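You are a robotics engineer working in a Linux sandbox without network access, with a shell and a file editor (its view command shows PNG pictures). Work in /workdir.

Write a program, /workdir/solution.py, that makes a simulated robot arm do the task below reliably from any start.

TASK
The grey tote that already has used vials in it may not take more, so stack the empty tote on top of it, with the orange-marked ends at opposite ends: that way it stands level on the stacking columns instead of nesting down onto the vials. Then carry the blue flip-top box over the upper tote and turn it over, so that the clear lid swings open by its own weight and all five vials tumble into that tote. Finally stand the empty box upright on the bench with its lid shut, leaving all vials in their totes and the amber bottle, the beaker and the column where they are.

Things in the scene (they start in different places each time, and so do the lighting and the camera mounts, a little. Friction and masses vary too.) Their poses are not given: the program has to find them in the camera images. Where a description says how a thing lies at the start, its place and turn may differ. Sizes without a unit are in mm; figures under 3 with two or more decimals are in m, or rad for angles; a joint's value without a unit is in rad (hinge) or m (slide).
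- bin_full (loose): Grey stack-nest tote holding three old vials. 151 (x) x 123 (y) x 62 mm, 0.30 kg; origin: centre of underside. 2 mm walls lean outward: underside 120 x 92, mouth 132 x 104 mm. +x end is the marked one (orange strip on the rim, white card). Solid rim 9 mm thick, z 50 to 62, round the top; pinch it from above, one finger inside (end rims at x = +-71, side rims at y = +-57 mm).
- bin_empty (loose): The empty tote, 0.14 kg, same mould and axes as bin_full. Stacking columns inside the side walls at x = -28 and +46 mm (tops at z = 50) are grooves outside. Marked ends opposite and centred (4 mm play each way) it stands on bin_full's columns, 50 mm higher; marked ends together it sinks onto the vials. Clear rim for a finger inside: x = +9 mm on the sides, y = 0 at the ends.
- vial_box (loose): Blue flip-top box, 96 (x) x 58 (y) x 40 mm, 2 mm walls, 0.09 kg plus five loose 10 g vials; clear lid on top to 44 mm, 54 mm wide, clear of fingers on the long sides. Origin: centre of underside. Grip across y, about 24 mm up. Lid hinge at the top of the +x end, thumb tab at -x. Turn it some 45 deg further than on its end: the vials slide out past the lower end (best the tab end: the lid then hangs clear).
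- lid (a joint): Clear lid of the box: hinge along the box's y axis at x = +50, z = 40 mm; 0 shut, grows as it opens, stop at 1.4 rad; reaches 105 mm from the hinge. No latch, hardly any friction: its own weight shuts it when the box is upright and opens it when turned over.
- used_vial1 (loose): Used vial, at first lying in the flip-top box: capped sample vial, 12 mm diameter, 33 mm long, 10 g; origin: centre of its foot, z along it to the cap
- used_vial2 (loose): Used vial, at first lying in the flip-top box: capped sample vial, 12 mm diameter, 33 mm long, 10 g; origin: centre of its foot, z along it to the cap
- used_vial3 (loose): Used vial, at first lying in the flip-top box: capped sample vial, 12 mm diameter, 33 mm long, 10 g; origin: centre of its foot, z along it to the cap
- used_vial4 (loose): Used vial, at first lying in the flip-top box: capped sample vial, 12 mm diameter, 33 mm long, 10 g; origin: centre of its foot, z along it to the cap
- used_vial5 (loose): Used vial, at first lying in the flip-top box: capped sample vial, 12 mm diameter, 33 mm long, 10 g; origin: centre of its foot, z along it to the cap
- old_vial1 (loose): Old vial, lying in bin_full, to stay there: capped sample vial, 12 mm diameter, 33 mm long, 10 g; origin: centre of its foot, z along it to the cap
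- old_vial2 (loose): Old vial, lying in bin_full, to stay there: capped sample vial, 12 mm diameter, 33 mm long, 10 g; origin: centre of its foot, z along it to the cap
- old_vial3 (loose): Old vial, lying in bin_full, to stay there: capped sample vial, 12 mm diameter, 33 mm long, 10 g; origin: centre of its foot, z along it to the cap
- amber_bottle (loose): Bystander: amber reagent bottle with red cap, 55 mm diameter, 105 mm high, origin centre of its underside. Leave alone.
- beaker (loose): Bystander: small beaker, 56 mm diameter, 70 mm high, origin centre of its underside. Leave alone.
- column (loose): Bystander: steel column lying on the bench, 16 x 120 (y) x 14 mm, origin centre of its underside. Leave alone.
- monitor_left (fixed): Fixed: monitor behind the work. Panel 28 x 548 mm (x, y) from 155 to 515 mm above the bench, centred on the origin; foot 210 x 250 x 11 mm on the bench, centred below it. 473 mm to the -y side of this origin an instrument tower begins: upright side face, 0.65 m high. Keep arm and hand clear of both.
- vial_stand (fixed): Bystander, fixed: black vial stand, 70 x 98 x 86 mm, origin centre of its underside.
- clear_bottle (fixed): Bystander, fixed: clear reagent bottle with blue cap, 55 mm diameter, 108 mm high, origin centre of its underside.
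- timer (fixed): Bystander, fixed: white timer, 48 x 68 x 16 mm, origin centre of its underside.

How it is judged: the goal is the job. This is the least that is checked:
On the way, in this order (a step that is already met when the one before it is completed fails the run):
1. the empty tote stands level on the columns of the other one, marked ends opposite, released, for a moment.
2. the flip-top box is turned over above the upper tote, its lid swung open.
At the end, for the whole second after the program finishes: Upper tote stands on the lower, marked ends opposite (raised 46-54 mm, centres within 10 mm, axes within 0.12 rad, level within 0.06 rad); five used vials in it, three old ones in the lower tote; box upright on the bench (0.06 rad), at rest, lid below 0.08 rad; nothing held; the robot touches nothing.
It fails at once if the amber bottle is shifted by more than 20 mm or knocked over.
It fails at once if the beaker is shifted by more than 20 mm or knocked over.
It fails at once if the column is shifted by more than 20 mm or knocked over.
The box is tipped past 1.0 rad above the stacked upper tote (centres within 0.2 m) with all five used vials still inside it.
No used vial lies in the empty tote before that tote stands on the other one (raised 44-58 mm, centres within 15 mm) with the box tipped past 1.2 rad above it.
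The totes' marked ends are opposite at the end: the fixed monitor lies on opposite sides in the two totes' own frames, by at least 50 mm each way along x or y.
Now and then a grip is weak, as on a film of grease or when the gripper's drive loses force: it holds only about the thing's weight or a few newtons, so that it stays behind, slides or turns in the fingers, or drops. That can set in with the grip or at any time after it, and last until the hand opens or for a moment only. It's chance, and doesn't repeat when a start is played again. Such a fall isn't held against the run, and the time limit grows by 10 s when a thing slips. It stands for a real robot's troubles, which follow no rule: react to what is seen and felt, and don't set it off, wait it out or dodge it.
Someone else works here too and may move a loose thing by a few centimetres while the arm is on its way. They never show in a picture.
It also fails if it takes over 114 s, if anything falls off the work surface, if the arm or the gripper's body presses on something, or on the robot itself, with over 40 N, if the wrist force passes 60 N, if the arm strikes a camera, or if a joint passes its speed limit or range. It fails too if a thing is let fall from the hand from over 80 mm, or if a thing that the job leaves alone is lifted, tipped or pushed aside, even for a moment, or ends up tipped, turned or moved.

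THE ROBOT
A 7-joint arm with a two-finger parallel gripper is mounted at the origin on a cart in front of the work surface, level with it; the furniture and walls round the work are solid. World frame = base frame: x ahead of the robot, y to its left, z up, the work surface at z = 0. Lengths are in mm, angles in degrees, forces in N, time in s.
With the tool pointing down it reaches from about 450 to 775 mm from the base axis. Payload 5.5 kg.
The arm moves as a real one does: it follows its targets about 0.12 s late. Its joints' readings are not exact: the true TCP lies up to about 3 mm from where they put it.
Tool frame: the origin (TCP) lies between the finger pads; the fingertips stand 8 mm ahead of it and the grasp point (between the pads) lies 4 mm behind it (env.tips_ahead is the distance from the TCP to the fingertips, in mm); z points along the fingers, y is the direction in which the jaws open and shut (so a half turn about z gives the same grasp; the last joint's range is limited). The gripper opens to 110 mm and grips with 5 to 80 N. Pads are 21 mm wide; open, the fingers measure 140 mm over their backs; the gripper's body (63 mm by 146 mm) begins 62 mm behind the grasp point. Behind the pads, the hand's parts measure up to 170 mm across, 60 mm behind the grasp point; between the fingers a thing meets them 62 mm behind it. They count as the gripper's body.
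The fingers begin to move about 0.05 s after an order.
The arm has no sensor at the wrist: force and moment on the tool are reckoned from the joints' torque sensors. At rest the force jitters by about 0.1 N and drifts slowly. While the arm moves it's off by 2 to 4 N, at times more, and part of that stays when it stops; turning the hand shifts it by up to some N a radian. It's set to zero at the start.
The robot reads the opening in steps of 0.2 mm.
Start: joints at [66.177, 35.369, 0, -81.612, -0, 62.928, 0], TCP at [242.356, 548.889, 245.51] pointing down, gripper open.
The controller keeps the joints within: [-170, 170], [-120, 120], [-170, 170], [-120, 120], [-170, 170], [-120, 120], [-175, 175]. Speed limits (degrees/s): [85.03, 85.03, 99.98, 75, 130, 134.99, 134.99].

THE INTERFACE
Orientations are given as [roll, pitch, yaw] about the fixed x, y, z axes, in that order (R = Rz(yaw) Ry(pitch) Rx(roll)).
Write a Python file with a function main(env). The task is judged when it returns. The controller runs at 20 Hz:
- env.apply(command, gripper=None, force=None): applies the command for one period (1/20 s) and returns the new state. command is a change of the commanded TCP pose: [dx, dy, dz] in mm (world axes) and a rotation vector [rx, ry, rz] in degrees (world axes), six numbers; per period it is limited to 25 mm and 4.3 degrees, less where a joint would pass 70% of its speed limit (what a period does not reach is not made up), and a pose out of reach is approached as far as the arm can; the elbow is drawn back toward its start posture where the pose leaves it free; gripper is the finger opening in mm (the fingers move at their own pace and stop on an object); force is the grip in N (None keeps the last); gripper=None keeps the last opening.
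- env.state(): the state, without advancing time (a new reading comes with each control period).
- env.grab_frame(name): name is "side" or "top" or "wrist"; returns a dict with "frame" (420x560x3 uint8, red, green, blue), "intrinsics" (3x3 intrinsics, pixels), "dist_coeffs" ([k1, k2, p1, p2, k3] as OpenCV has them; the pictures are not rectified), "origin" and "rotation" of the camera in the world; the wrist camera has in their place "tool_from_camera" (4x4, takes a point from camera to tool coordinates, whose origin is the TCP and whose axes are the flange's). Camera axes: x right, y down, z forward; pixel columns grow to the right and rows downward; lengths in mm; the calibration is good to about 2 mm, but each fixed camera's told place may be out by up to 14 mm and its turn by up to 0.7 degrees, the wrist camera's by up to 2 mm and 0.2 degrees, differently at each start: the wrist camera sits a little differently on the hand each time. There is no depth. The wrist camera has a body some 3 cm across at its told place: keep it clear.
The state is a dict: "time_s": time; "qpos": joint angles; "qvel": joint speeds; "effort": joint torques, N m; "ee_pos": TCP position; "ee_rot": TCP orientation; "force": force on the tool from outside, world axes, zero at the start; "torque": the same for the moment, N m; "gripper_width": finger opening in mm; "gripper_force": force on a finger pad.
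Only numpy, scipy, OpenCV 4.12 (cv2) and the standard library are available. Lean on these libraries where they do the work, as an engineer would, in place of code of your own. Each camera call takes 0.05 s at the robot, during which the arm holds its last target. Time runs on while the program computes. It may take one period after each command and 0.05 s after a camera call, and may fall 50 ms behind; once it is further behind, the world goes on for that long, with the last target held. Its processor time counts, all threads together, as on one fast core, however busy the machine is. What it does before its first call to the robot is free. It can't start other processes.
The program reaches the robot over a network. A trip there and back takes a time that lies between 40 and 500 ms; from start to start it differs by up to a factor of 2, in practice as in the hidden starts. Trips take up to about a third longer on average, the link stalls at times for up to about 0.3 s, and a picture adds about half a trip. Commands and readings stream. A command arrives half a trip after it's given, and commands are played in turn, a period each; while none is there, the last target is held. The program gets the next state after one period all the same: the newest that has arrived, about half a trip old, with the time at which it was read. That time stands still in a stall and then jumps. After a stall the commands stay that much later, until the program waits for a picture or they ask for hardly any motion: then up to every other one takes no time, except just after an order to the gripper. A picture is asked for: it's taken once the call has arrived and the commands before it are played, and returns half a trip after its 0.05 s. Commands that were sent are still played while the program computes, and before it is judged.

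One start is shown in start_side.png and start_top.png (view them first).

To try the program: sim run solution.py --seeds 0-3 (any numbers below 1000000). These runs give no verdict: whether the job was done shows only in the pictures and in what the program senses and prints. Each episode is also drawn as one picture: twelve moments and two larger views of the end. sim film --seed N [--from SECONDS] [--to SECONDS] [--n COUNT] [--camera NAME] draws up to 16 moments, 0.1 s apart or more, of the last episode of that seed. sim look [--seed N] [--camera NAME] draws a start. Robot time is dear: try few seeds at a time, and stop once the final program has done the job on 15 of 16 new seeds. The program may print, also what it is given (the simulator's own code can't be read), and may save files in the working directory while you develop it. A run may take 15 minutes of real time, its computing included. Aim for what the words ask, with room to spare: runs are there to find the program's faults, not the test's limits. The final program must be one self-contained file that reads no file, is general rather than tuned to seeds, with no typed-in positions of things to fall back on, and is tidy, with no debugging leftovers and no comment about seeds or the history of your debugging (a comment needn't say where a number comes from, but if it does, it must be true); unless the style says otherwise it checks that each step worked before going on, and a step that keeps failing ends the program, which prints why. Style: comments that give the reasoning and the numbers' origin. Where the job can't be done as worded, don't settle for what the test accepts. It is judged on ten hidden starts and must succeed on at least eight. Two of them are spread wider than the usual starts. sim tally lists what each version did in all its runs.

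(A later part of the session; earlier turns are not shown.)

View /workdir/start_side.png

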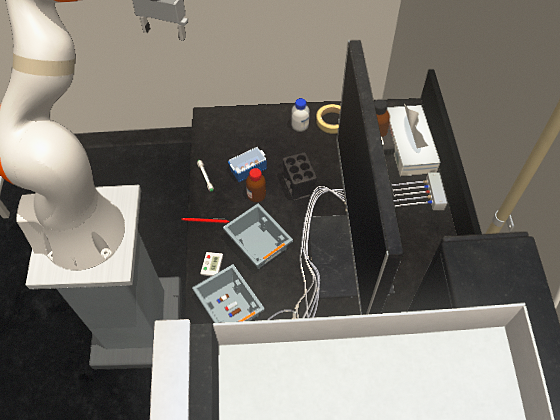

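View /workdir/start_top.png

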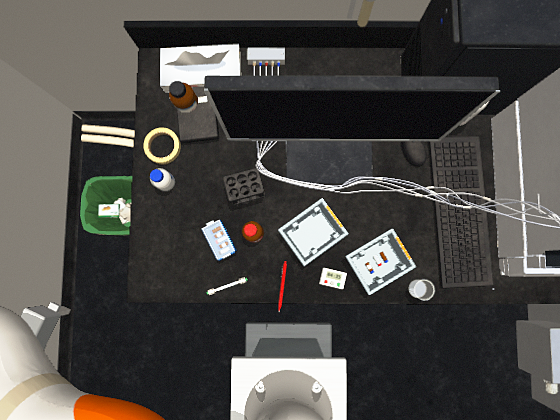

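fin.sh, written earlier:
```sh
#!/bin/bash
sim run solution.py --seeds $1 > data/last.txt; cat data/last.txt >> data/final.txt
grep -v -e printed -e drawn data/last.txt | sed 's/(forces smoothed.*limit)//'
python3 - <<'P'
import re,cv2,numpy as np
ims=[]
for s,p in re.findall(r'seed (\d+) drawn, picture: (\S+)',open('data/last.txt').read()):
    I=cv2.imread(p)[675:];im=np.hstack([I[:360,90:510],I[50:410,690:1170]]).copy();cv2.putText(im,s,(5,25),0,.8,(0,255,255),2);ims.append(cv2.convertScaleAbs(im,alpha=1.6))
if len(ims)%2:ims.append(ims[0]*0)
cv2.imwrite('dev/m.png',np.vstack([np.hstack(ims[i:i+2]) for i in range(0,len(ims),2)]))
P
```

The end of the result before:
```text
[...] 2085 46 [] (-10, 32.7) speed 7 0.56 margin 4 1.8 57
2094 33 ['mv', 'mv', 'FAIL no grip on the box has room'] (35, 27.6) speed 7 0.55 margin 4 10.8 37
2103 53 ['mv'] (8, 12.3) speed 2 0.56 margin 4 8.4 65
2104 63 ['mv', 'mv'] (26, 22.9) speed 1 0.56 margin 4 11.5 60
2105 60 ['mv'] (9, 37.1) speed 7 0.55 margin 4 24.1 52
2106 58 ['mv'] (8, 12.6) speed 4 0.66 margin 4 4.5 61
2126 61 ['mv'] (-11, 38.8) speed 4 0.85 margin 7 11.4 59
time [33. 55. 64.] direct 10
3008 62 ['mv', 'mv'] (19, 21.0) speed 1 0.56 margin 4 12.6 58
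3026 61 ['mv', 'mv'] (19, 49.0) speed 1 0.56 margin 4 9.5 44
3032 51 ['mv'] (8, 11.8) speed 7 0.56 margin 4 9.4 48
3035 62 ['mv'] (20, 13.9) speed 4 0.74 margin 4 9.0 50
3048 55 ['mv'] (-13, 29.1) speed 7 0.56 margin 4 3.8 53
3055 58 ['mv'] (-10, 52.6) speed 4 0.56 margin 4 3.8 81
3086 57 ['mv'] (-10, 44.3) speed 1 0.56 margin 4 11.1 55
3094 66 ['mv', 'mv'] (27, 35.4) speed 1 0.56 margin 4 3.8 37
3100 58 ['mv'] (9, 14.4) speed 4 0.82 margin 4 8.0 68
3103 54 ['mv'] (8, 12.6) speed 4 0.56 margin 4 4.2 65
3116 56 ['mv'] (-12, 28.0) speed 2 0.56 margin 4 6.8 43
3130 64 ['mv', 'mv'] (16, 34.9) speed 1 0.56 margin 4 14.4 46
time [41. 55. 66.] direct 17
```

```bash
cd /workdir; awk 'length>120' solution.py; md5sum solution.py; : > data/final.txt; dev/fin.sh 5003,7000-7007
```

View /workdir/dev/m.png

```text
af9757b71f8f581cc5b962aed24ee279  solution.py
seed 5003: ran (65.51 s, 3.04 s of it while the program computed)
  peaks : {'wrist_N': 18.43, 'joint_speed': 0.56}; upsets: ['bin_empty was moved 25 mm at 10.3 s']
    The totes are stacked and the box is empty; 5 of its 5 vials show in the upper tote.
seed 7000: ran (65.48 s, 2.89 s of it while the program computed)
  peaks : {'wrist_N': 22.43, 'joint_speed': 0.55}
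    The totes are stacked and the box is empty; 5 of its 5 vials show in the upper tote.
seed 7001: ran (63.84 s, 2.7 s of it while the program computed)
  peaks : {'wrist_N': 23.97, 'joint_speed': 0.55}
    The totes are stacked and the box is empty; 5 of its 5 vials show in the upper tote.
seed 7002: ran (66.07 s, 3.17 s of it while the program computed)
  peaks : {'wrist_N': 23.12, 'joint_speed': 0.55}
    The totes are stacked and the box is empty; 4 of its 5 vials show in the upper tote.
seed 7003: ran (67.43 s, 2.87 s of it while the program computed)
  peaks : {'wrist_N': 32.21, 'joint_speed': 0.55}
    The totes are stacked and the box is empty; 4 of its 5 vials show in the upper tote.
seed 7004: ran (71.53 s, 2.78 s of it while the program computed)
  peaks : {'wrist_N': 14.05, 'joint_speed': 0.55}
    12.2 s: the grip is down to 8.5 N
    The totes are stacked and the box is empty; 5 of its 5 vials show in the upper tote.
seed 7005: ran (66.97 s, 2.76 s of it while the program computed)
  peaks : {'wrist_N': 17.3, 'joint_speed': 0.55}; upsets: ['bin_empty was moved 30 mm at 3.8 s']
    The totes are stacked and the box is empty; 5 of its 5 vials show in the upper tote.
seed 7006: ran (66.35 s, 2.73 s of it while the program computed)
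  peaks : {'wrist_N': 24.19, 'joint_speed': 0.55}
    The totes are stacked and the box is empty; 5 of its 5 vials show in the upper tote.
seed 7007: ran (61.51 s, 2.88 s of it while the program computed)
  peaks : {'wrist_N': 17.57, 'joint_speed': 0.55}; upsets: ['bin_empty was moved 20 mm at 9.0 s']
    The totes are stacked and the box is empty; 5 of its 5 vials show in the upper tote.
9 run
```

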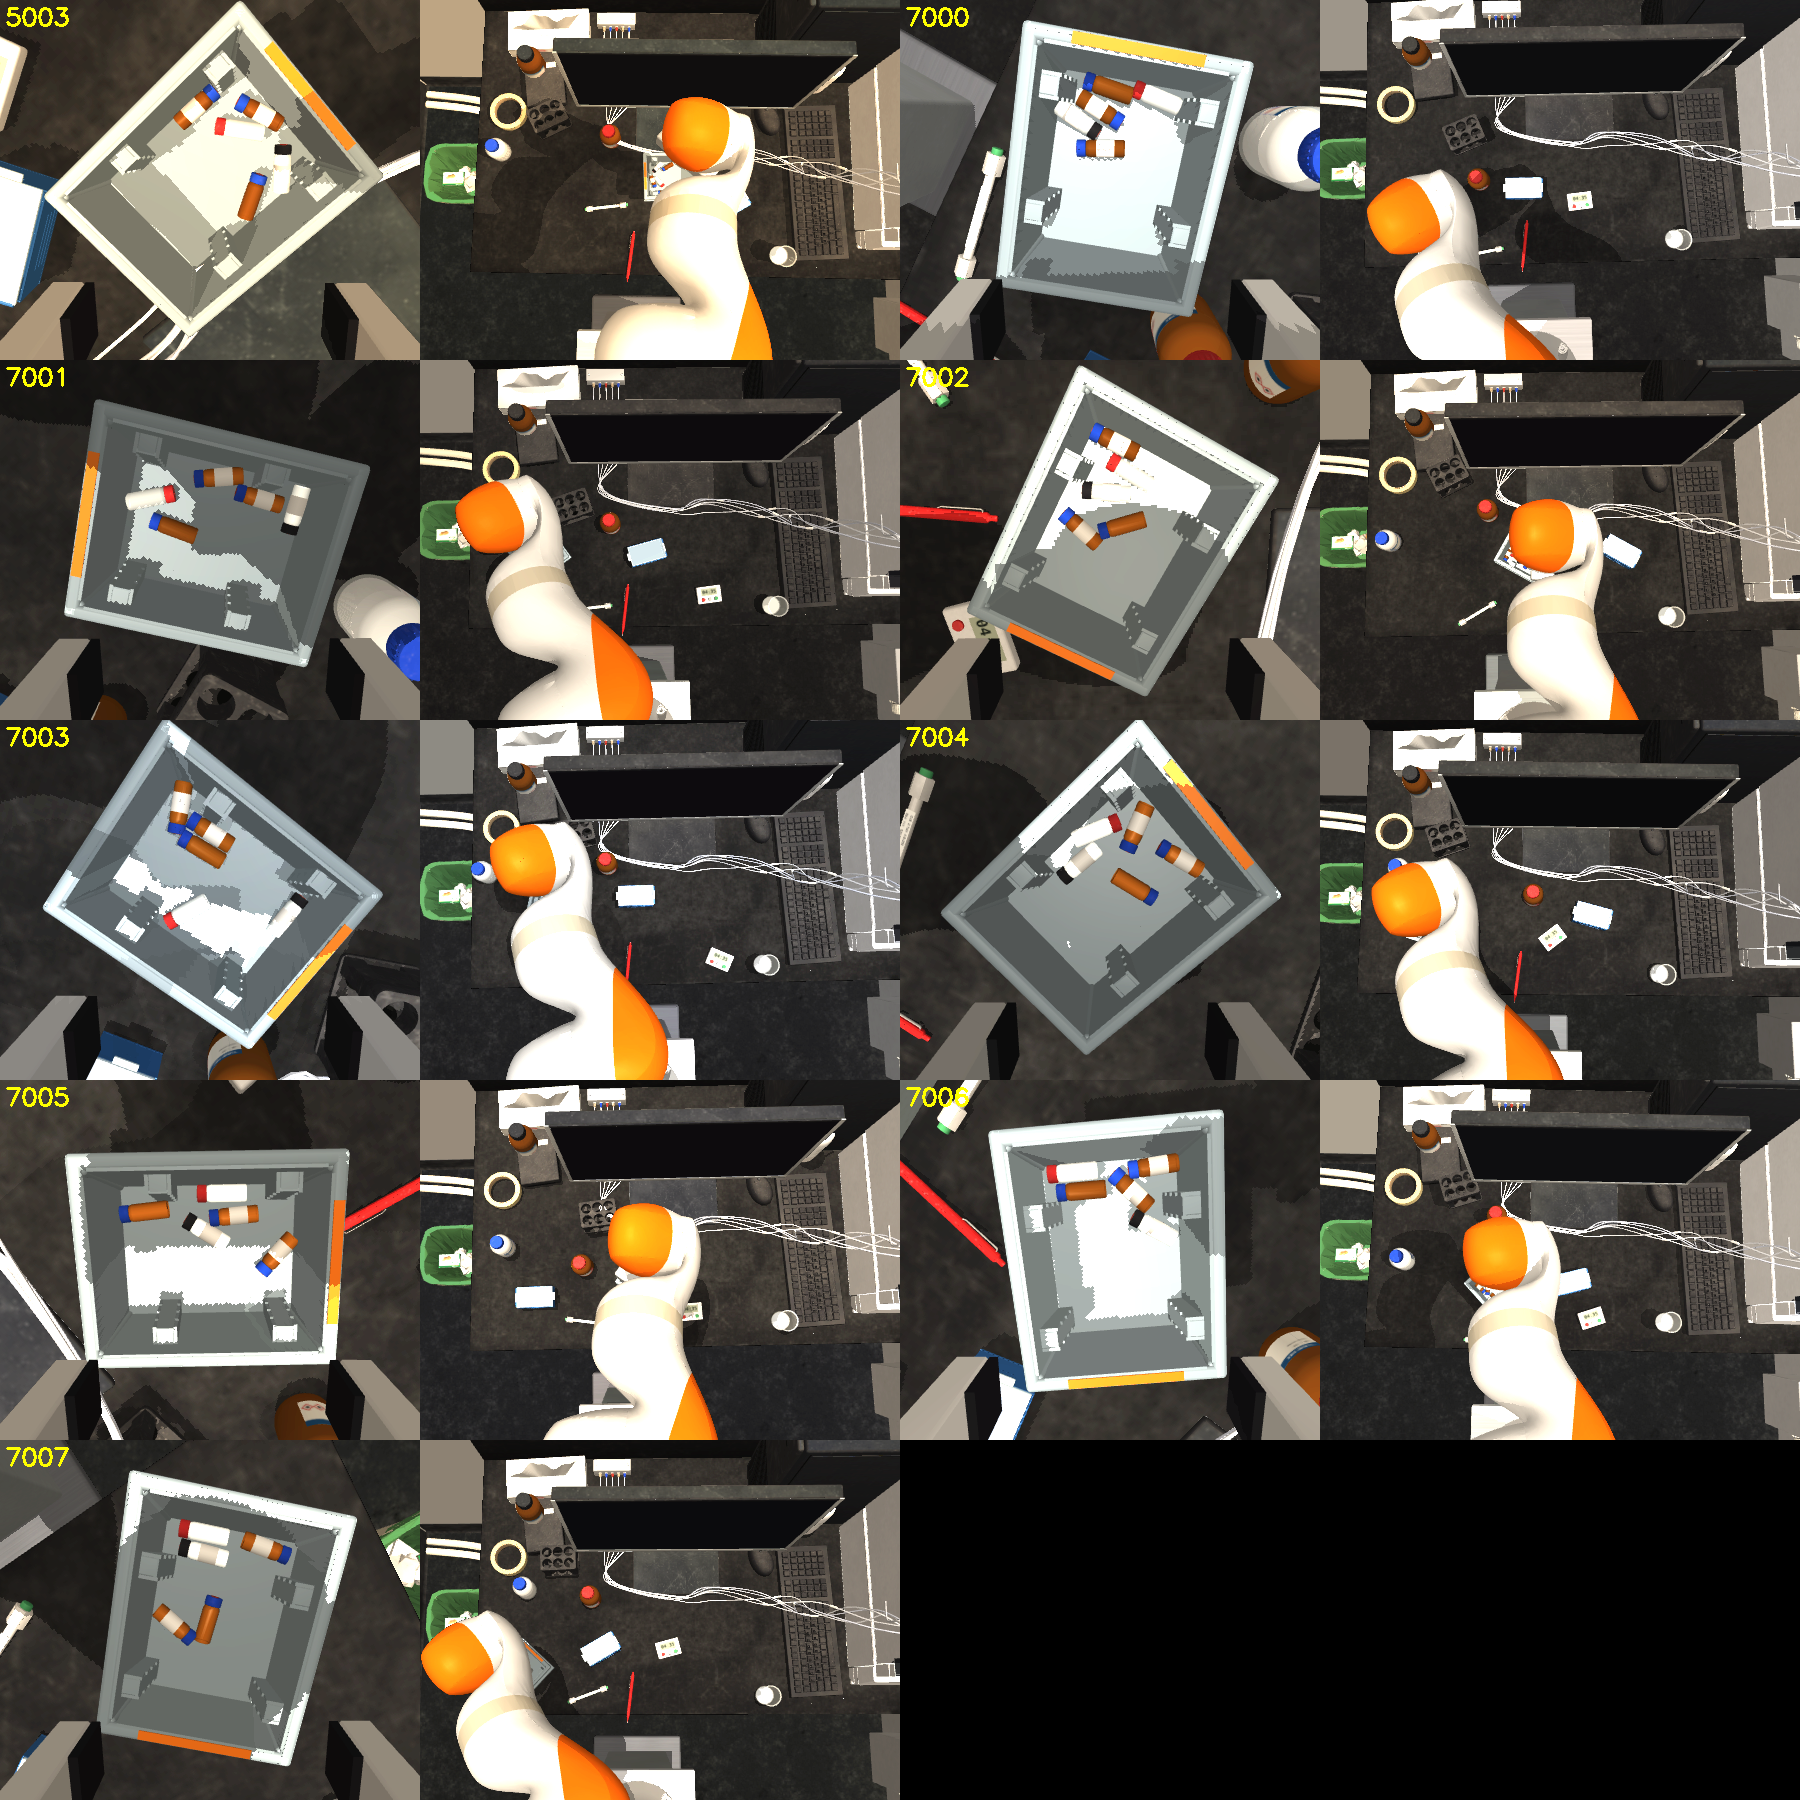

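```bash
cd /workdir && md5sum solution.py && cat dev/fin.sh && dev/fin.sh 7008-7015
```

```text
af9757b71f8f581cc5b962aed24ee279  solution.py
#!/bin/bash
sim run solution.py --seeds $1 > data/last.txt; cat data/last.txt >> data/final.txt
grep -v -e printed -e drawn data/last.txt | sed 's/(forces smoothed.*limit)//'
python3 - <<'P'
import re,cv2,numpy as np
ims=[]
for s,p in re.findall(r'seed (\d+) drawn, picture: (\S+)',open('data/last.txt').read()):
    I=cv2.imread(p)[675:];im=np.hstack([I[:360,90:510],I[50:410,690:1170]]).copy();cv2.putText(im,s,(5,25),0,.8,(0,255,255),2);ims.append(cv2.convertScaleAbs(im,alpha=1.6))
if len(ims)%2:ims.append(ims[0]*0)
cv2.imwrite('dev/m.png',np.vstack([np.hstack(ims[i:i+2]) for i in range(0,len(ims),2)]))
P
seed 7008: ran (61.76 s, 2.73 s of it while the program computed)
  peaks : {'wrist_N': 31.79, 'joint_speed': 0.55}
    The totes are stacked and the box is empty; 5 of its 5 vials show in the upper tote.
seed 7009: ran (71.21 s, 2.86 s of it while the program computed)
  peaks : {'wrist_N': 26.47, 'joint_speed': 0.55}
    The totes are stacked and the box is empty; 5 of its 5 vials show in the upper tote.
seed 7010: ran (71.8 s, 2.73 s of it while the program computed)
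  peaks : {'wrist_N': 26.93, 'joint_speed': 0.56}
    42.1 s: the grip is down to 15.0 N
    The totes are stacked and the box is empty; 5 of its 5 vials show in the upper tote.
seed 7011: ran (60.81 s, 2.98 s of it while the program computed)
  peaks : {'wrist_N': 22.56, 'joint_speed': 0.56}; upsets: ['bin_empty was moved 20 mm at 4.3 s']
    The totes are stacked and the box is empty; 5 of its 5 vials show in the upper tote.
seed 7012: ran (61.34 s, 3.02 s of it while the program computed)
  peaks : {'wrist_N': 36.36, 'joint_speed': 0.56}
    The totes are stacked and the box is empty; 4 of its 5 vials show in the upper tote.
seed 7013: ran (96.72 s, 3.5 s of it while the program computed)
  peaks : {'wrist_N': 24.15, 'joint_speed': 0.55}
    12.8 s: the grip is down to 22.1 N
    27.6 s: the tote has come down on the lower rim
    The totes are stacked and the box is empty; 5 of its 5 vials show in the upper tote.
seed 7014: ran (66.28 s, 2.8 s of it while the program computed)
  peaks : {'wrist_N': 20.51, 'joint_speed': 0.56}
    The totes are stacked and the box is empty; 5 of its 5 vials show in the upper tote.
seed 7015: ran (72.9 s, 3.6 s of it while the program computed)
  peaks : {'wrist_N': 20.61, 'joint_speed': 0.55}; upsets: ['bin_empty was moved 25 mm at 4.3 s']
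    32.8 s: the grip is down to 4.0 N
    The totes are stacked and the box is empty; 5 of its 5 vials show in the upper tote.
8 run
```

View /workdir/dev/m.png

```bash
cd /workdir && grep drawn data/last.txt; sim tally | tail -30
```

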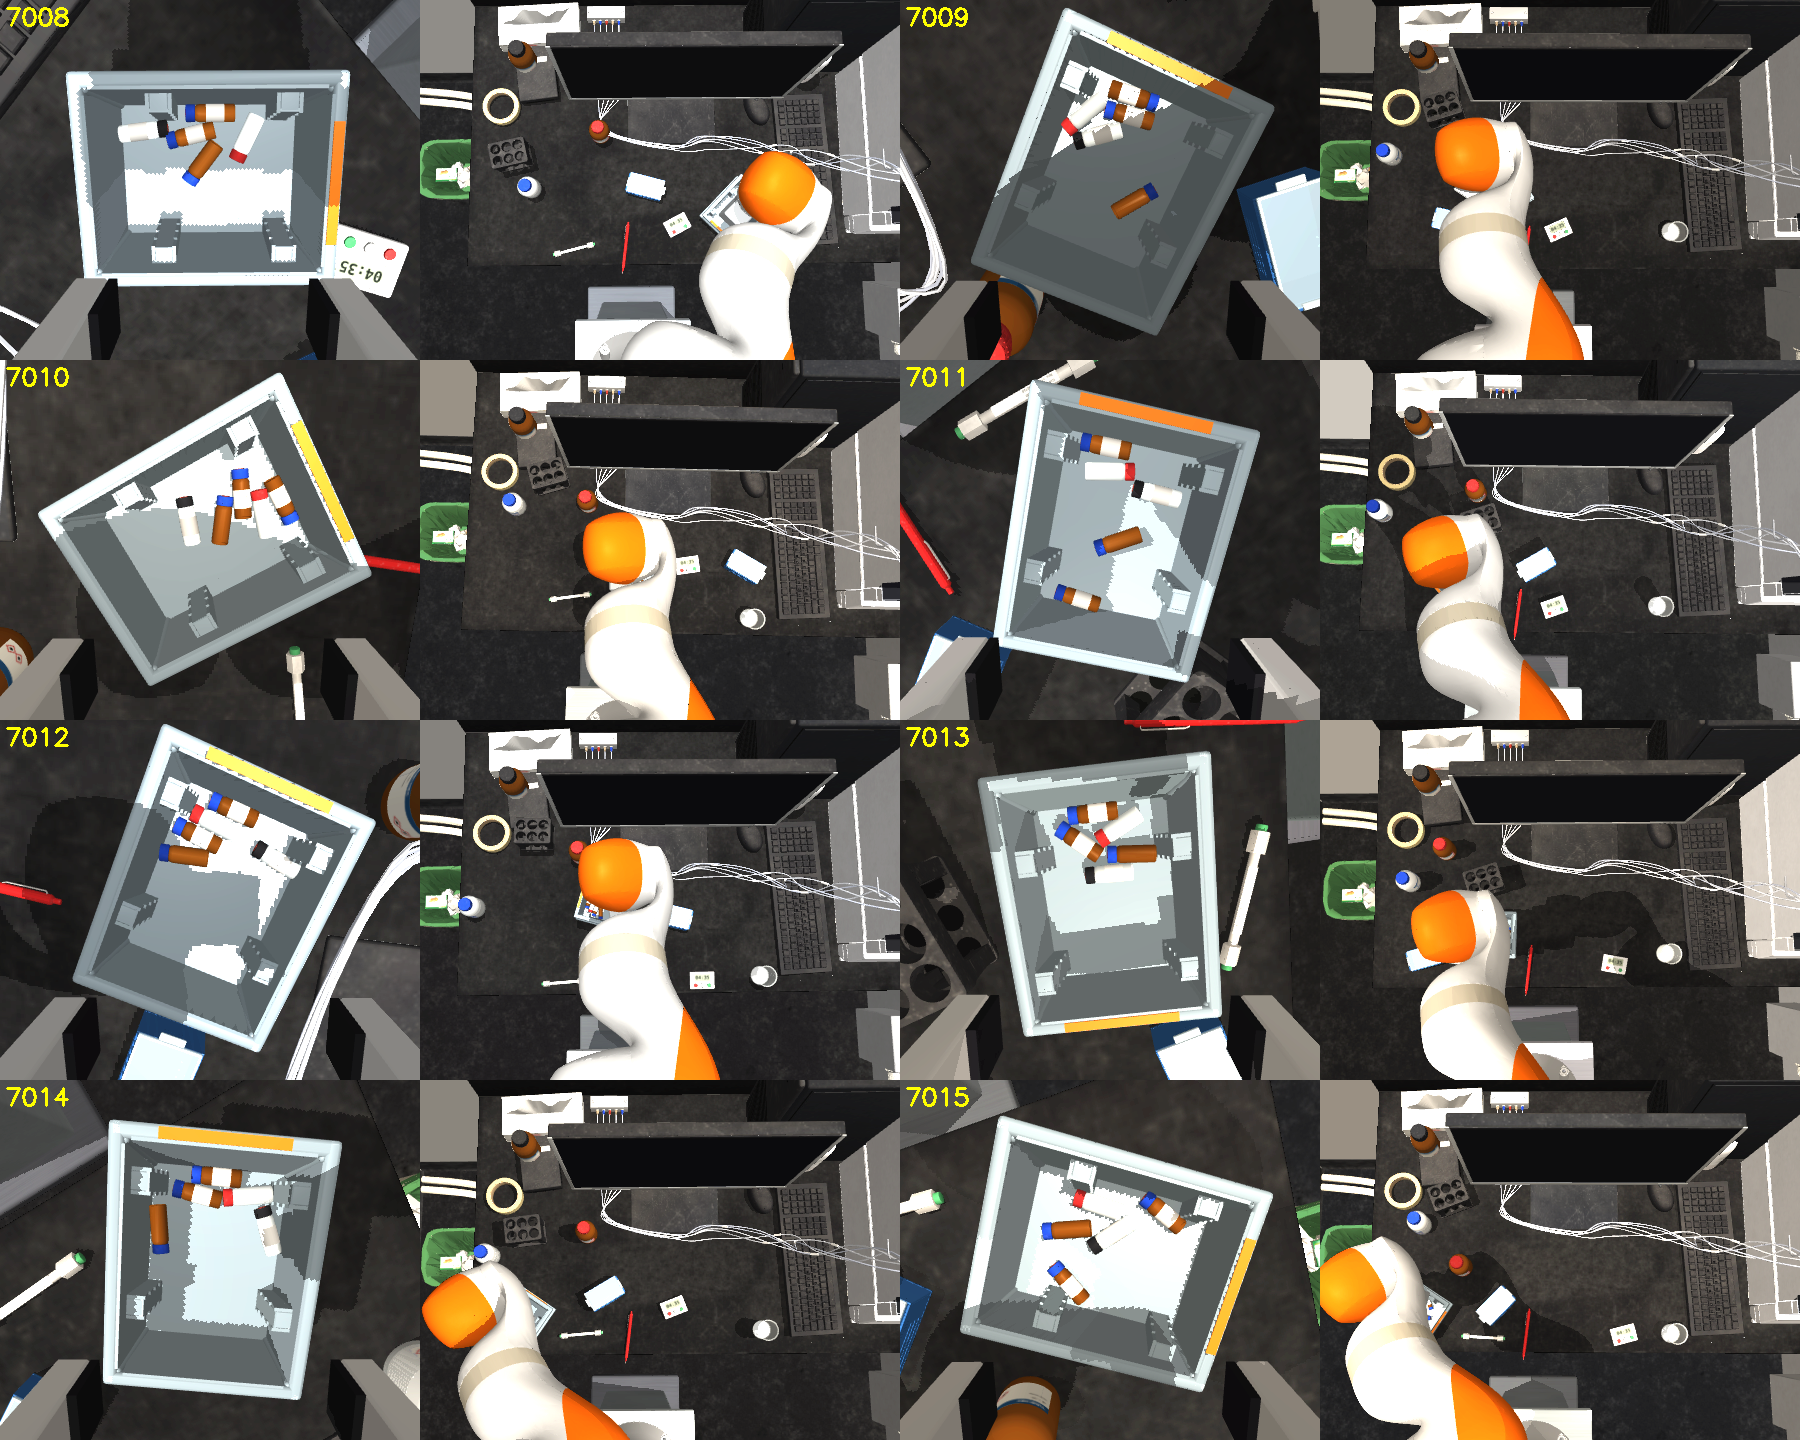

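```text
seed 7008 drawn, picture: /workdir/pics/film_81_7008.png
seed 7009 drawn, picture: /workdir/pics/film_81_7009.png
seed 7010 drawn, picture: /workdir/pics/film_81_7010.png
seed 7011 drawn, picture: /workdir/pics/film_81_7011.png
seed 7012 drawn, picture: /workdir/pics/film_81_7012.png
seed 7013 drawn, picture: /workdir/pics/film_81_7013.png
seed 7014 drawn, picture: /workdir/pics/film_81_7014.png
seed 7015 drawn, picture: /workdir/pics/film_81_7015.png
version 1, dev/grab.py: 2 runs, on seeds 0-1; peak wrist force 0 N, highest fall 0 mm, largest shift of a thing to be left alone 0 mm
version 2, dev/survey.py: 1 runs, on seeds 0; peak wrist force 3 N, highest fall 0 mm, largest shift of a thing to be left alone 0 mm
version 3, dev/exp1.py: 1 runs, on seeds 0; peak wrist force 60 N, highest fall 0 mm, largest shift of a thing to be left alone 0 mm
version 4, dev/wrap.py: 27 runs, on seeds 0-8,20-23,25,39,54,126,134; peak wrist force 37 N, highest fall 84 mm, largest shift of a thing to be left alone 0 mm
version 5, dev/inj.py: 6 runs, on seeds 0-1,5-6,8,23; peak wrist force 64 N, highest fall 64 mm, largest shift of a thing to be left alone 1 mm
version 6, dev/inj.py: 6 runs, on seeds 0-1,5-6,22-23; peak wrist force 60 N, highest fall 698 mm, largest shift of a thing to be left alone 0 mm
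version 7, dev/wrap.py: 10 runs, on seeds 200-207,5003,5005; peak wrist force 48 N, highest fall 71 mm, largest shift of a thing to be left alone 0 mm
version 8, solution.py: 8 runs, on seeds 5000-5007; peak wrist force 32 N, highest fall 56 mm, largest shift of a thing to be left alone 0 mm
version 9, dev/inj.py: 3 runs, on seeds 5001,5003,5005; peak wrist force 30 N, highest fall 53 mm, largest shift of a thing to be left alone 0 mm
version 10, solution.py as it stands: 17 runs, on seeds 5003,7000-7015; peak wrist force 36 N, highest fall 60 mm, largest shift of a thing to be left alone 0 mm
```

View /workdir/pics/film_81_7013.png

```bash
cd /workdir && sim film --seed 7013 --from 10 --to 55 --n 16 --camera side; grep -n "^def \|^class \|    def " solution.py | tail -50
```

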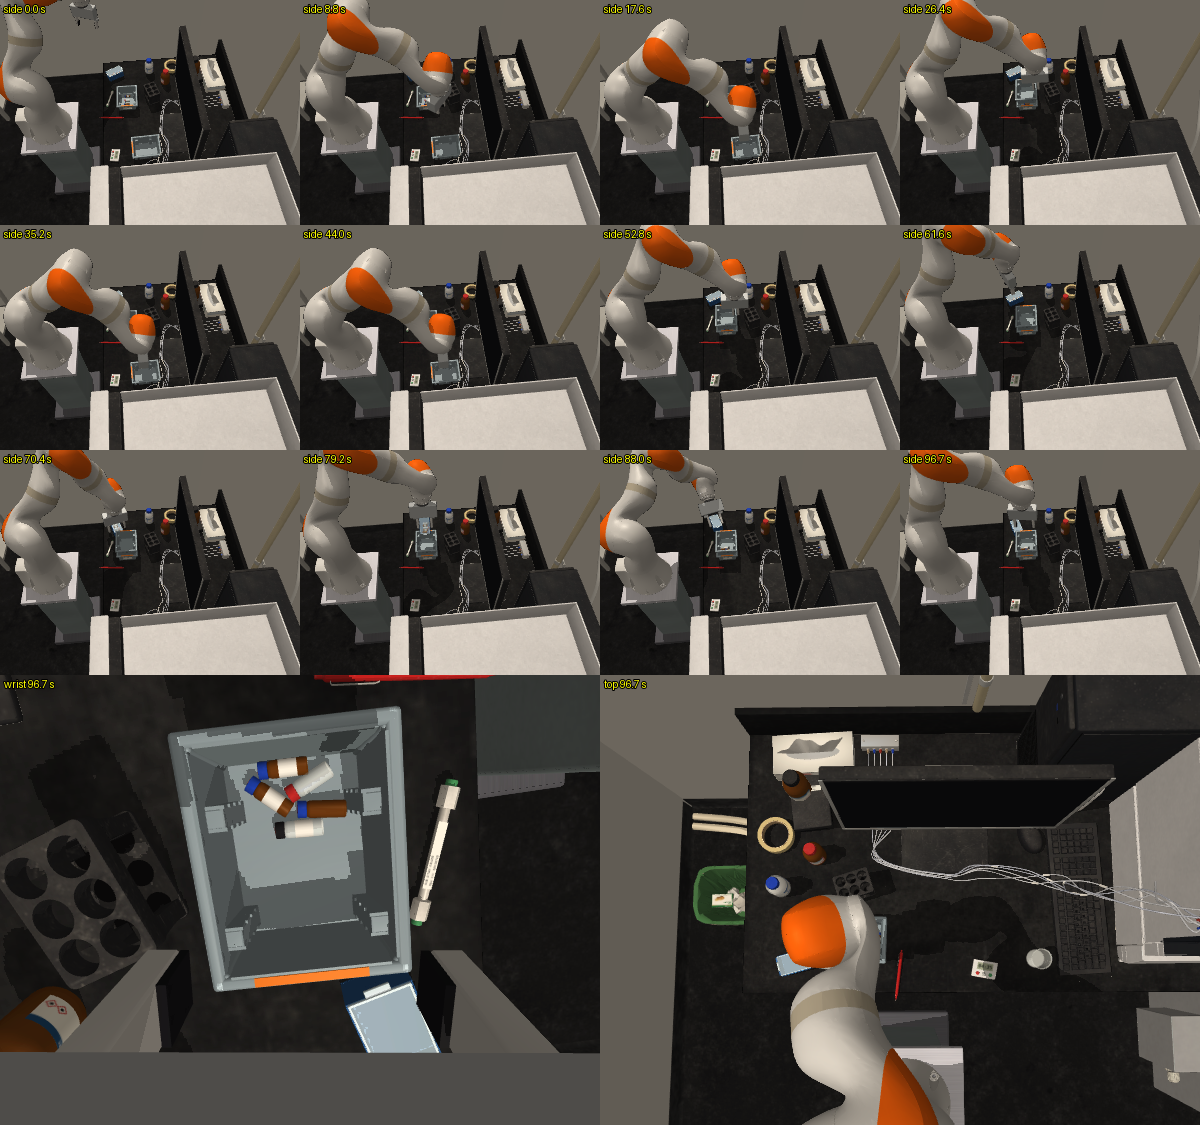

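```text
picture: /workdir/pics/part_1_7013.png
822:    def __init__(self, env):
832:    def measured(self):
835:    def step(self, target=None, **gripper):
841:    def wait(self, seconds):
845:    def catch_up(self):
853:    def check_grip(self):
863:    def follow(self, path, speed=350.0, turn=rad(78)):
883:    def look(self, camera="wrist"):
903:    def set_fingers(self, opening, squeeze=None):
907:    def move_fingers(self, opening, squeeze=None):
920:    def grip(self, width, squeeze):
928:    def ease_grip(self, squeeze):
932:    def touch_down(self, depth, lead):
962:class Job:
963:    def __init__(self, env):
982:    def survey(self):
998:    def map_error(self):
1002:    def note(self, name, T):
1011:    def look(self):
1021:    def measure(self, view, name, distance=55, turn=30, whole=False):
1050:    def look_down_at(self, T, top, heading=None, distance=250):
1064:    def find_again(self, name, around):
1083:    def load(self):
1086:    def travel(self, target):
1089:    def pick(self, name, grip, above, width, squeeze):
1107:    def release(self):
1115:    def attempt(self, step, name):
1128:    def recover(self, name):
1151:    def put_back(self):
1161:    def stand(self, spot, sure=True):
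1185:    def choose_rim_grip(self):
1187:        def merit(grip):
1203:    def peek_pose(self, grip, aside, above):
1211:    def stack_is_good(self):
1219:    def stack_totes(self):
1265:    def grip_room(self, boxes, grip, opening=BOX_OPENING):
1277:    def upright_rooms(self, box):
1280:    def box_spots(self):
1288:    def make_way(self):
1305:    def plan_box(self):
1333:    def box_in_hand(self, view):
1351:    def lift_box(self, grip):
1360:    def box_unmoved(self, view):
1364:    def move_box(self, spot):
1379:    def view_box(self):
1388:    def pour(self, boxes):
1417:    def empty_box(self):
1433:    def check_stack(self):
1440:    def run(self):
1449:def main(env):
```

```bash
cd /workdir && sim film --seed 7013 --from 11 --to 29 --n 16 --camera wrist; sed -n 1,45p solution.py; sed -n 1083,1265p solution.py; sed -n 1385,1460p solution.py
```

```text
picture: /workdir/pics/part_2_7013.png
"""Stack the empty tote on the full one, then empty the flip-top box into it.

Units are mm, radians, N and s; a pose is a 4x4 matrix.

The top camera gives a rough map of the bench.  Every grip and every placing is
then measured with the wrist camera, by fitting the thing's outline to the
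picture, and measured again from close by in case somebody has moved it.

Pouring turns the box by 140 degrees about the jaw axis.  Gripped from straight
above, that would put the wrist below the bench, so the box is gripped with the
hand leaning far over the hinge end.  Where the arm cannot do that, the box is
first stood on a free spot, turned so that it can.

The opening and the grip force are watched while anything is carried.  A weak or
shifted grip is renewed on the bench; a thing that has fallen is looked for.
"""
import itertools

import cv2
import numpy as np
from scipy import ndimage
from scipy.optimize import least_squares
from scipy.spatial import KDTree
from scipy.spatial.transform import Rotation, Slerp

cv2.setNumThreads(1)    # the processor time of all threads is charged
rad = np.radians


class Failed(Exception):
    """A step did not work; the text says why."""


# ------------------------------------------------------------------ geometry

def pose(position=(0, 0, 0), rotvec=(0, 0, 0)):
    T = np.eye(4)
    T[:3, :3] = cv2.Rodrigues(np.array(rotvec, float))[0]
    T[:3, 3] = position
    return T


def level(x, y, yaw=0.0, z=0.0):
    return pose((x, y, z), (0, 0, yaw))

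    def load(self):
        return None if self.held is None else apply(inv(self.grip), LOADS[self.held])

    def travel(self, target):
        self.arm.follow(self.scene.route(self.arm.target, target, self.arm.opening, [self.held], self.load()))

    def pick(self, name, grip, above, width, squeeze):
        """Grip a thing, after a last look from just above that finds it where it was."""
        for height in above + np.array([0, 0, 25, 55]):      # a cable may hang in front of the camera
            known = self.poses[name]
            self.travel(known @ pose((0, 0, height)) @ grip)
            if self.measure(self.look(), name) and near(known, self.poses[name], 8, rad(5)):
                break
        else:
            raise Failed(f"the {name} is not where it was")
        if abs(self.arm.state["gripper_width"] - self.arm.opening) > 3:
            raise Failed("the fingers have not opened")
        self.arm.follow([self.poses[name] @ pose((0, 0, z)) @ grip for z in (height, 0)], speed=70)
        self.held, self.grip, self.taken_from = name, grip, self.poses[name]
        self.opening_before = self.arm.opening
        if on_bench(self.taken_from) or name not in self.homes:
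            self.homes[name] = self.taken_from
        self.arm.grip(width, squeeze)

    def release(self):
        """Open the hand and lift the fingers out of the way."""
        self.poses[self.held] = self.arm.target @ inv(self.grip)
        rise = 55 if self.held == "box" else 35
        self.arm.move_fingers(self.opening_before, 30)
        self.held = None
        self.arm.follow(moved(self.arm.target, z=rise), speed=200)

    def attempt(self, step, name):
        """Run a step that handles a thing; after a mishap, free the hand, find the thing and start the step over."""
        for mishaps in range(7):
            try:
                if mishaps:
                    self.recover(name)
                return step()
            except Failed as failure:
                print(f"{self.arm.state['time_s']:.1f} s: {failure}")
        if self.held is not None:
            self.recover(name)
        raise Failed(f"handling the {name} keeps failing")

    def recover(self, name):
        """Get the hand empty, and the thing's pose known."""
        around = self.poses[name]
        if self.held is not None:
            around = self.arm.measured() @ inv(self.grip)
            self.arm.must_be_firm = False
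            self.arm.wait(0.3)      # fingers that have lost their load need a moment to shut
            self.arm.catch_up()
            if near(self.arm.target, self.taken_from @ self.grip, 8, rad(2)):       # it has hardly been lifted
                self.release()
                self.poses[name] = self.taken_from
                return
            self.trusted.discard("full tote")       # the load may have touched it
            if self.arm.state["gripper_width"] > 5 and self.arm.state["gripper_force"] > 0.2:
                self.arm.held_width = self.arm.state["gripper_width"]
                self.put_back()
                return
            self.held = self.arm.held_width = None
            self.arm.follow(moved(self.arm.target, z=60))
            self.arm.set_fingers(BOX_OPENING)
        self.poses[name] = level(*around[:2, 3], yaw_of(around))
        self.find_again(name, self.poses[name])

    def put_back(self):
        """Return the thing in the hand to where it came from, allowing for its having slipped."""
        home, change = self.homes[self.held], None
        if self.held == "box":
            self.travel(moved(home @ self.grip, z=45))      # high enough for the box to hang at any angle
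            change = self.box_in_hand(self.look())
        elif self.scene.room(home @ self.grip, TOTE_OPENING, [self.held], leeway=LEEWAY)[0] < 0:
            home = home @ HALF_TURN     # it is now held by another rim
        self.stand(home, sure=change is not None and change[1] < rad(10))

    def stand(self, spot, sure=True):
        """Stand the thing in the hand on the bench and let go; sure says that its pose in the hand is known.

        The grip is eased for the last stretch: the thing then slides or turns in the fingers
        at some 20 N, so it can neither be pressed hard nor stay up on an edge.
        """
        name, spot = self.held, level(*spot[:2, 3], yaw_of(spot))
        # The hand may be unable to level a box that has turned in the fingers; it then drops level when let go.
        for lean in sorted(rad(np.arange(-50, 51, 10)), key=abs):
            thing = spot @ pose(rotvec=(0, lean, 0))
            place = moved(thing, z=-apply(thing, LOADS[name])[:, 2].min()) @ self.grip
            room = self.scene.room([place, moved(place, z=55)], self.opening_before, [name], leeway=LEEWAY)
            if name != "box" or room.min() > TIGHT:
                break
        self.travel(moved(place, z=30 if sure else 40))
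        self.arm.ease_grip(7)
        if sure:
            self.arm.follow(moved(place, z=4), speed=70)
        self.arm.touch_down(self.arm.target[2, 3] - place[2, 3] + 4, lead=2.5 if sure else 7)
        self.release()
        self.poses[name] = spot

    # -- the totes

    def choose_rim_grip(self):
        """The grip with room at both ends of the trip that needs the least turning."""
        def merit(grip):
            take, place = self.poses["empty tote"] @ grip, stacked_on(self.poses["full tote"]) @ grip
            peek = self.peek_pose(grip, 55, 35)
            room = self.scene.room([take, moved(take, z=60), place, peek], TOTE_OPENING, ["empty tote"]).min()
            turning = abs(twist_of(take) - twist_of(self.arm.target)) + abs(twist_of(place) - twist_of(take))
            lever = norm(grip[:2, 3])       # the tote sags less when held by a side
            # The last look is at the lower rim under the fingers, which is best seen against the bare bench.
            rim = apply(place, grid(span(60, 5), [0], [0]))[:, :2] - self.map_error()
            bare = np.minimum(self.clutter.query(rim)[0], 45).mean()
            return (10 * min(room, ROOM + 4) - 6 * turning - 0.5 * lever - 0.5 * peek[2, 3] + bare
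                    + 20 * (grip is self.rim_grip)), room
        self.rim_grip = max(RIM_GRIPS, key=merit)
        if merit(self.rim_grip)[1] < 2:
            raise Failed("no grip on the rim has room")
        return self.rim_grip

    def peek_pose(self, grip, aside, above):
        """Tool pose from which the camera sees past the held tote onto two rims of the lower one."""
        toward_tote = np.sign(inv(grip)[1, 3])
        low = stacked_on(self.poses["full tote"]) @ grip @ pose((0, toward_tote * aside, 0))
        tools = np.array([moved(low, z=above + rise) for rise in (0, 20, 45)])       # higher beside a bottle
        rooms = self.scene.distance(apply(tools @ inv(grip), TOTE_POINTS), self.scene.others("empty tote")).min(axis=1)
        return tools[np.argmax(np.minimum(rooms, ROOM))]

    def stack_is_good(self):
        """Whether the upper tote is seen on the columns, allowing for the camera's error; if so, it is level."""
        upper, wanted = self.poses["empty tote"], stacked_on(self.poses["full tote"])
        if not (near(upper, wanted, 10, 0.09) and abs(upper[2, 3] - STACK_RISE) < 5.5 and tilt_of(upper) < 0.045):
            return False
        self.poses["empty tote"] = level(*upper[:2, 3], yaw_of(upper), STACK_RISE)
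        return True

    def stack_totes(self):
        if self.stack_is_good():
            return
        self.arm.set_fingers(TOTE_OPENING)
        lower = self.poses["full tote"]
        if "full tote" not in self.trusted and on_bench(self.poses["empty tote"]):
            # With the hand turned as it will be for placing, the error in the camera's mounting cancels out.
            view = self.look_down_at(lower, TOTE_HEIGHT, heading_of(stacked_on(lower) @ self.choose_rim_grip()))
            self.measure(view, "full tote", whole=True)
        tote = self.poses["empty tote"]
        view = self.look_down_at(tote, TOTE_HEIGHT, heading_of(tote @ self.choose_rim_grip()))
        if not self.measure(view, "empty tote", distance=75, whole=True):
            raise Failed("the empty tote is not where it was")
        self.pick("empty tote", self.choose_rim_grip(), above=28, width=10, squeeze=60)

        self.arm.follow(moved(self.arm.target, z=30), speed=120)
        if on_bench(self.taken_from):       # otherwise the other tote's rim is in the background
            expected = self.arm.target @ inv(self.grip)
            seen, share = fit(self.look(), RIM, expected, reaches=(16, 8, 4, 3))
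            if share > GOOD_FIT and near(seen, expected, 4.5, rad(1)):
                self.mount_error = inv(seen @ self.grip) @ self.arm.target
        self.grip = self.grip @ self.mount_error

        for aside, above in ((55, 35), (100, 80), (140, 130)):
            self.travel(self.peek_pose(self.grip, aside, above))
            view = self.look()
            view.hide(apply(self.arm.target @ inv(self.grip), TOTE_POINTS))
            if self.measure(view, "full tote"):
                break
        else:
            raise Failed("the full tote is not where it was")
        self.arm.check_grip()

        # The underside passes the lower rim 12 mm before it reaches the columns: feel for both.
        place = stacked_on(self.poses["full tote"]) @ self.grip
        self.arm.follow([moved(place, z=self.arm.target[2, 3] - place[2, 3]), moved(place, z=16)], speed=120)
        self.arm.must_be_firm = False
        if self.arm.touch_down(8, lead=1.1):
            raise Failed("the tote has come down on the lower rim")
        self.arm.ease_grip(15)      # now in the mouth, it may slide in the fingers rather than be pressed
        self.arm.touch_down(9.5, lead=1.4)
        self.release()
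        self.check_stack()

    # -- the box

    def grip_room(self, boxes, grip, opening=BOX_OPENING):
            raise Failed("the box is not to be seen upright with its lid shut")
        return view

    def pour(self, boxes):
        """With the box in the leaning grip: tip it out over the stack and turn it back."""
        for rise in (0, 70):        # a cable may hang in front of the camera
            self.travel(moved(lookout(self.poses["empty tote"] @ boxes[0] @ self.grip), z=rise))
            view = self.look()
            view.hide(apply(self.arm.target, self.load()))
            unmoved = self.box_unmoved(view)
            if unmoved and self.measure(view, "empty tote", distance=45, turn=20):
                break
        else:
            raise Failed("the stack is not where it was" if unmoved else "the box has moved in the fingers")
        self.poses["full tote"] = self.poses["empty tote"] @ inv(stacked_on(pose()))
        tools = self.poses["empty tote"] @ boxes @ self.grip
        if self.scene.room(tools, self.arm.opening, ["box"], leeway=LEEWAY).min() < 0:
            raise Failed("there is no longer room for this pour")
        # Stopping half way would not help a weak grip, and the lid must leave the tote the way it came.
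        self.arm.must_be_firm = False
        for _ in range(2):
            self.arm.follow(tools, turn=rad(45))
            self.arm.wait(0.7)
            self.poured = True
            self.arm.follow([*tools[::-1], lookout(tools[0])], turn=rad(60))
            view = self.look()
            if not self.box_unmoved(view):
                raise Failed("the box has moved in the fingers while pouring")
            if vials_in_box(view, self.arm.target @ inv(self.grip)) < 0.015:
                self.seen_empty = True
                break

    def empty_box(self):
        self.arm.set_fingers(BOX_OPENING)
        for _ in range(5):
            view = self.view_box()
            box = self.poses["box"]
            if self.poured and on_bench(box) and (self.seen_empty or vials_in_box(view, box) < 0.015):
                return
            grip, pour, spot = self.plan_box()
            if spot is not None:
                self.move_box(spot)
                continue
            self.lift_box(grip)
            self.pour(pour)
            self.put_back()
        raise Failed("the box does not get empty")

    def check_stack(self):
        view = self.look_down_at(self.poses["empty tote"], TOTE_HEIGHT, distance=235)
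        self.poses["empty tote"], share = fit(view, UPPER_RIM, self.poses["empty tote"], FREE, (16, 8, 4, 3))
        if share < GOOD_FIT or not self.stack_is_good():
            raise Failed("the upper tote does not stand level on the columns")
        return view

    def run(self):
        self.survey()
        self.attempt(self.make_way, "box")
        self.attempt(self.stack_totes, "empty tote")
        self.attempt(self.empty_box, "box")
        count = vials_in_tote(self.check_stack(), self.poses["empty tote"])
        print(f"The totes are stacked and the box is empty; {count} of its 5 vials show in the upper tote.")


def main(env):
    try:
        Job(env).run()
    except Failed as failure:
        print(f"Giving up: {failure}.")
```

View /workdir/pics/part_2_7013.png

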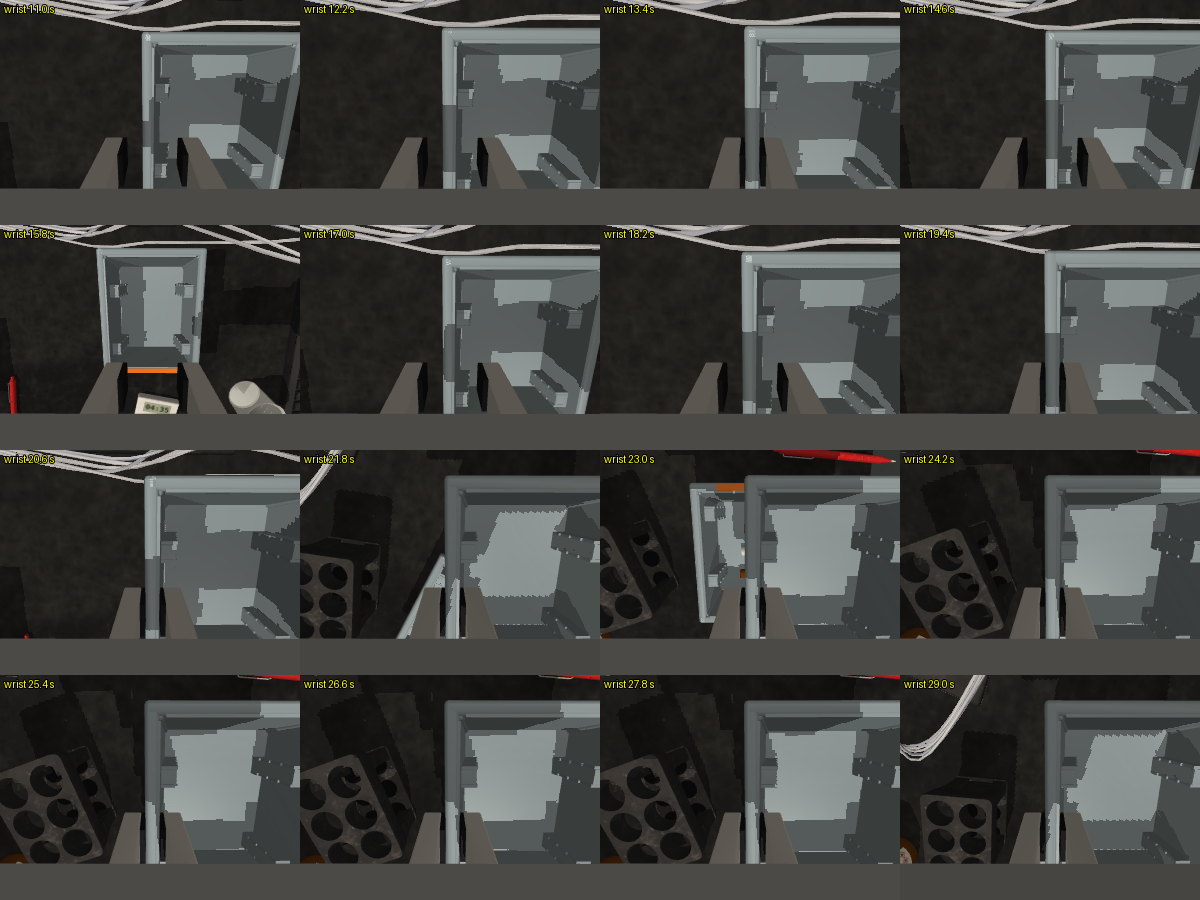

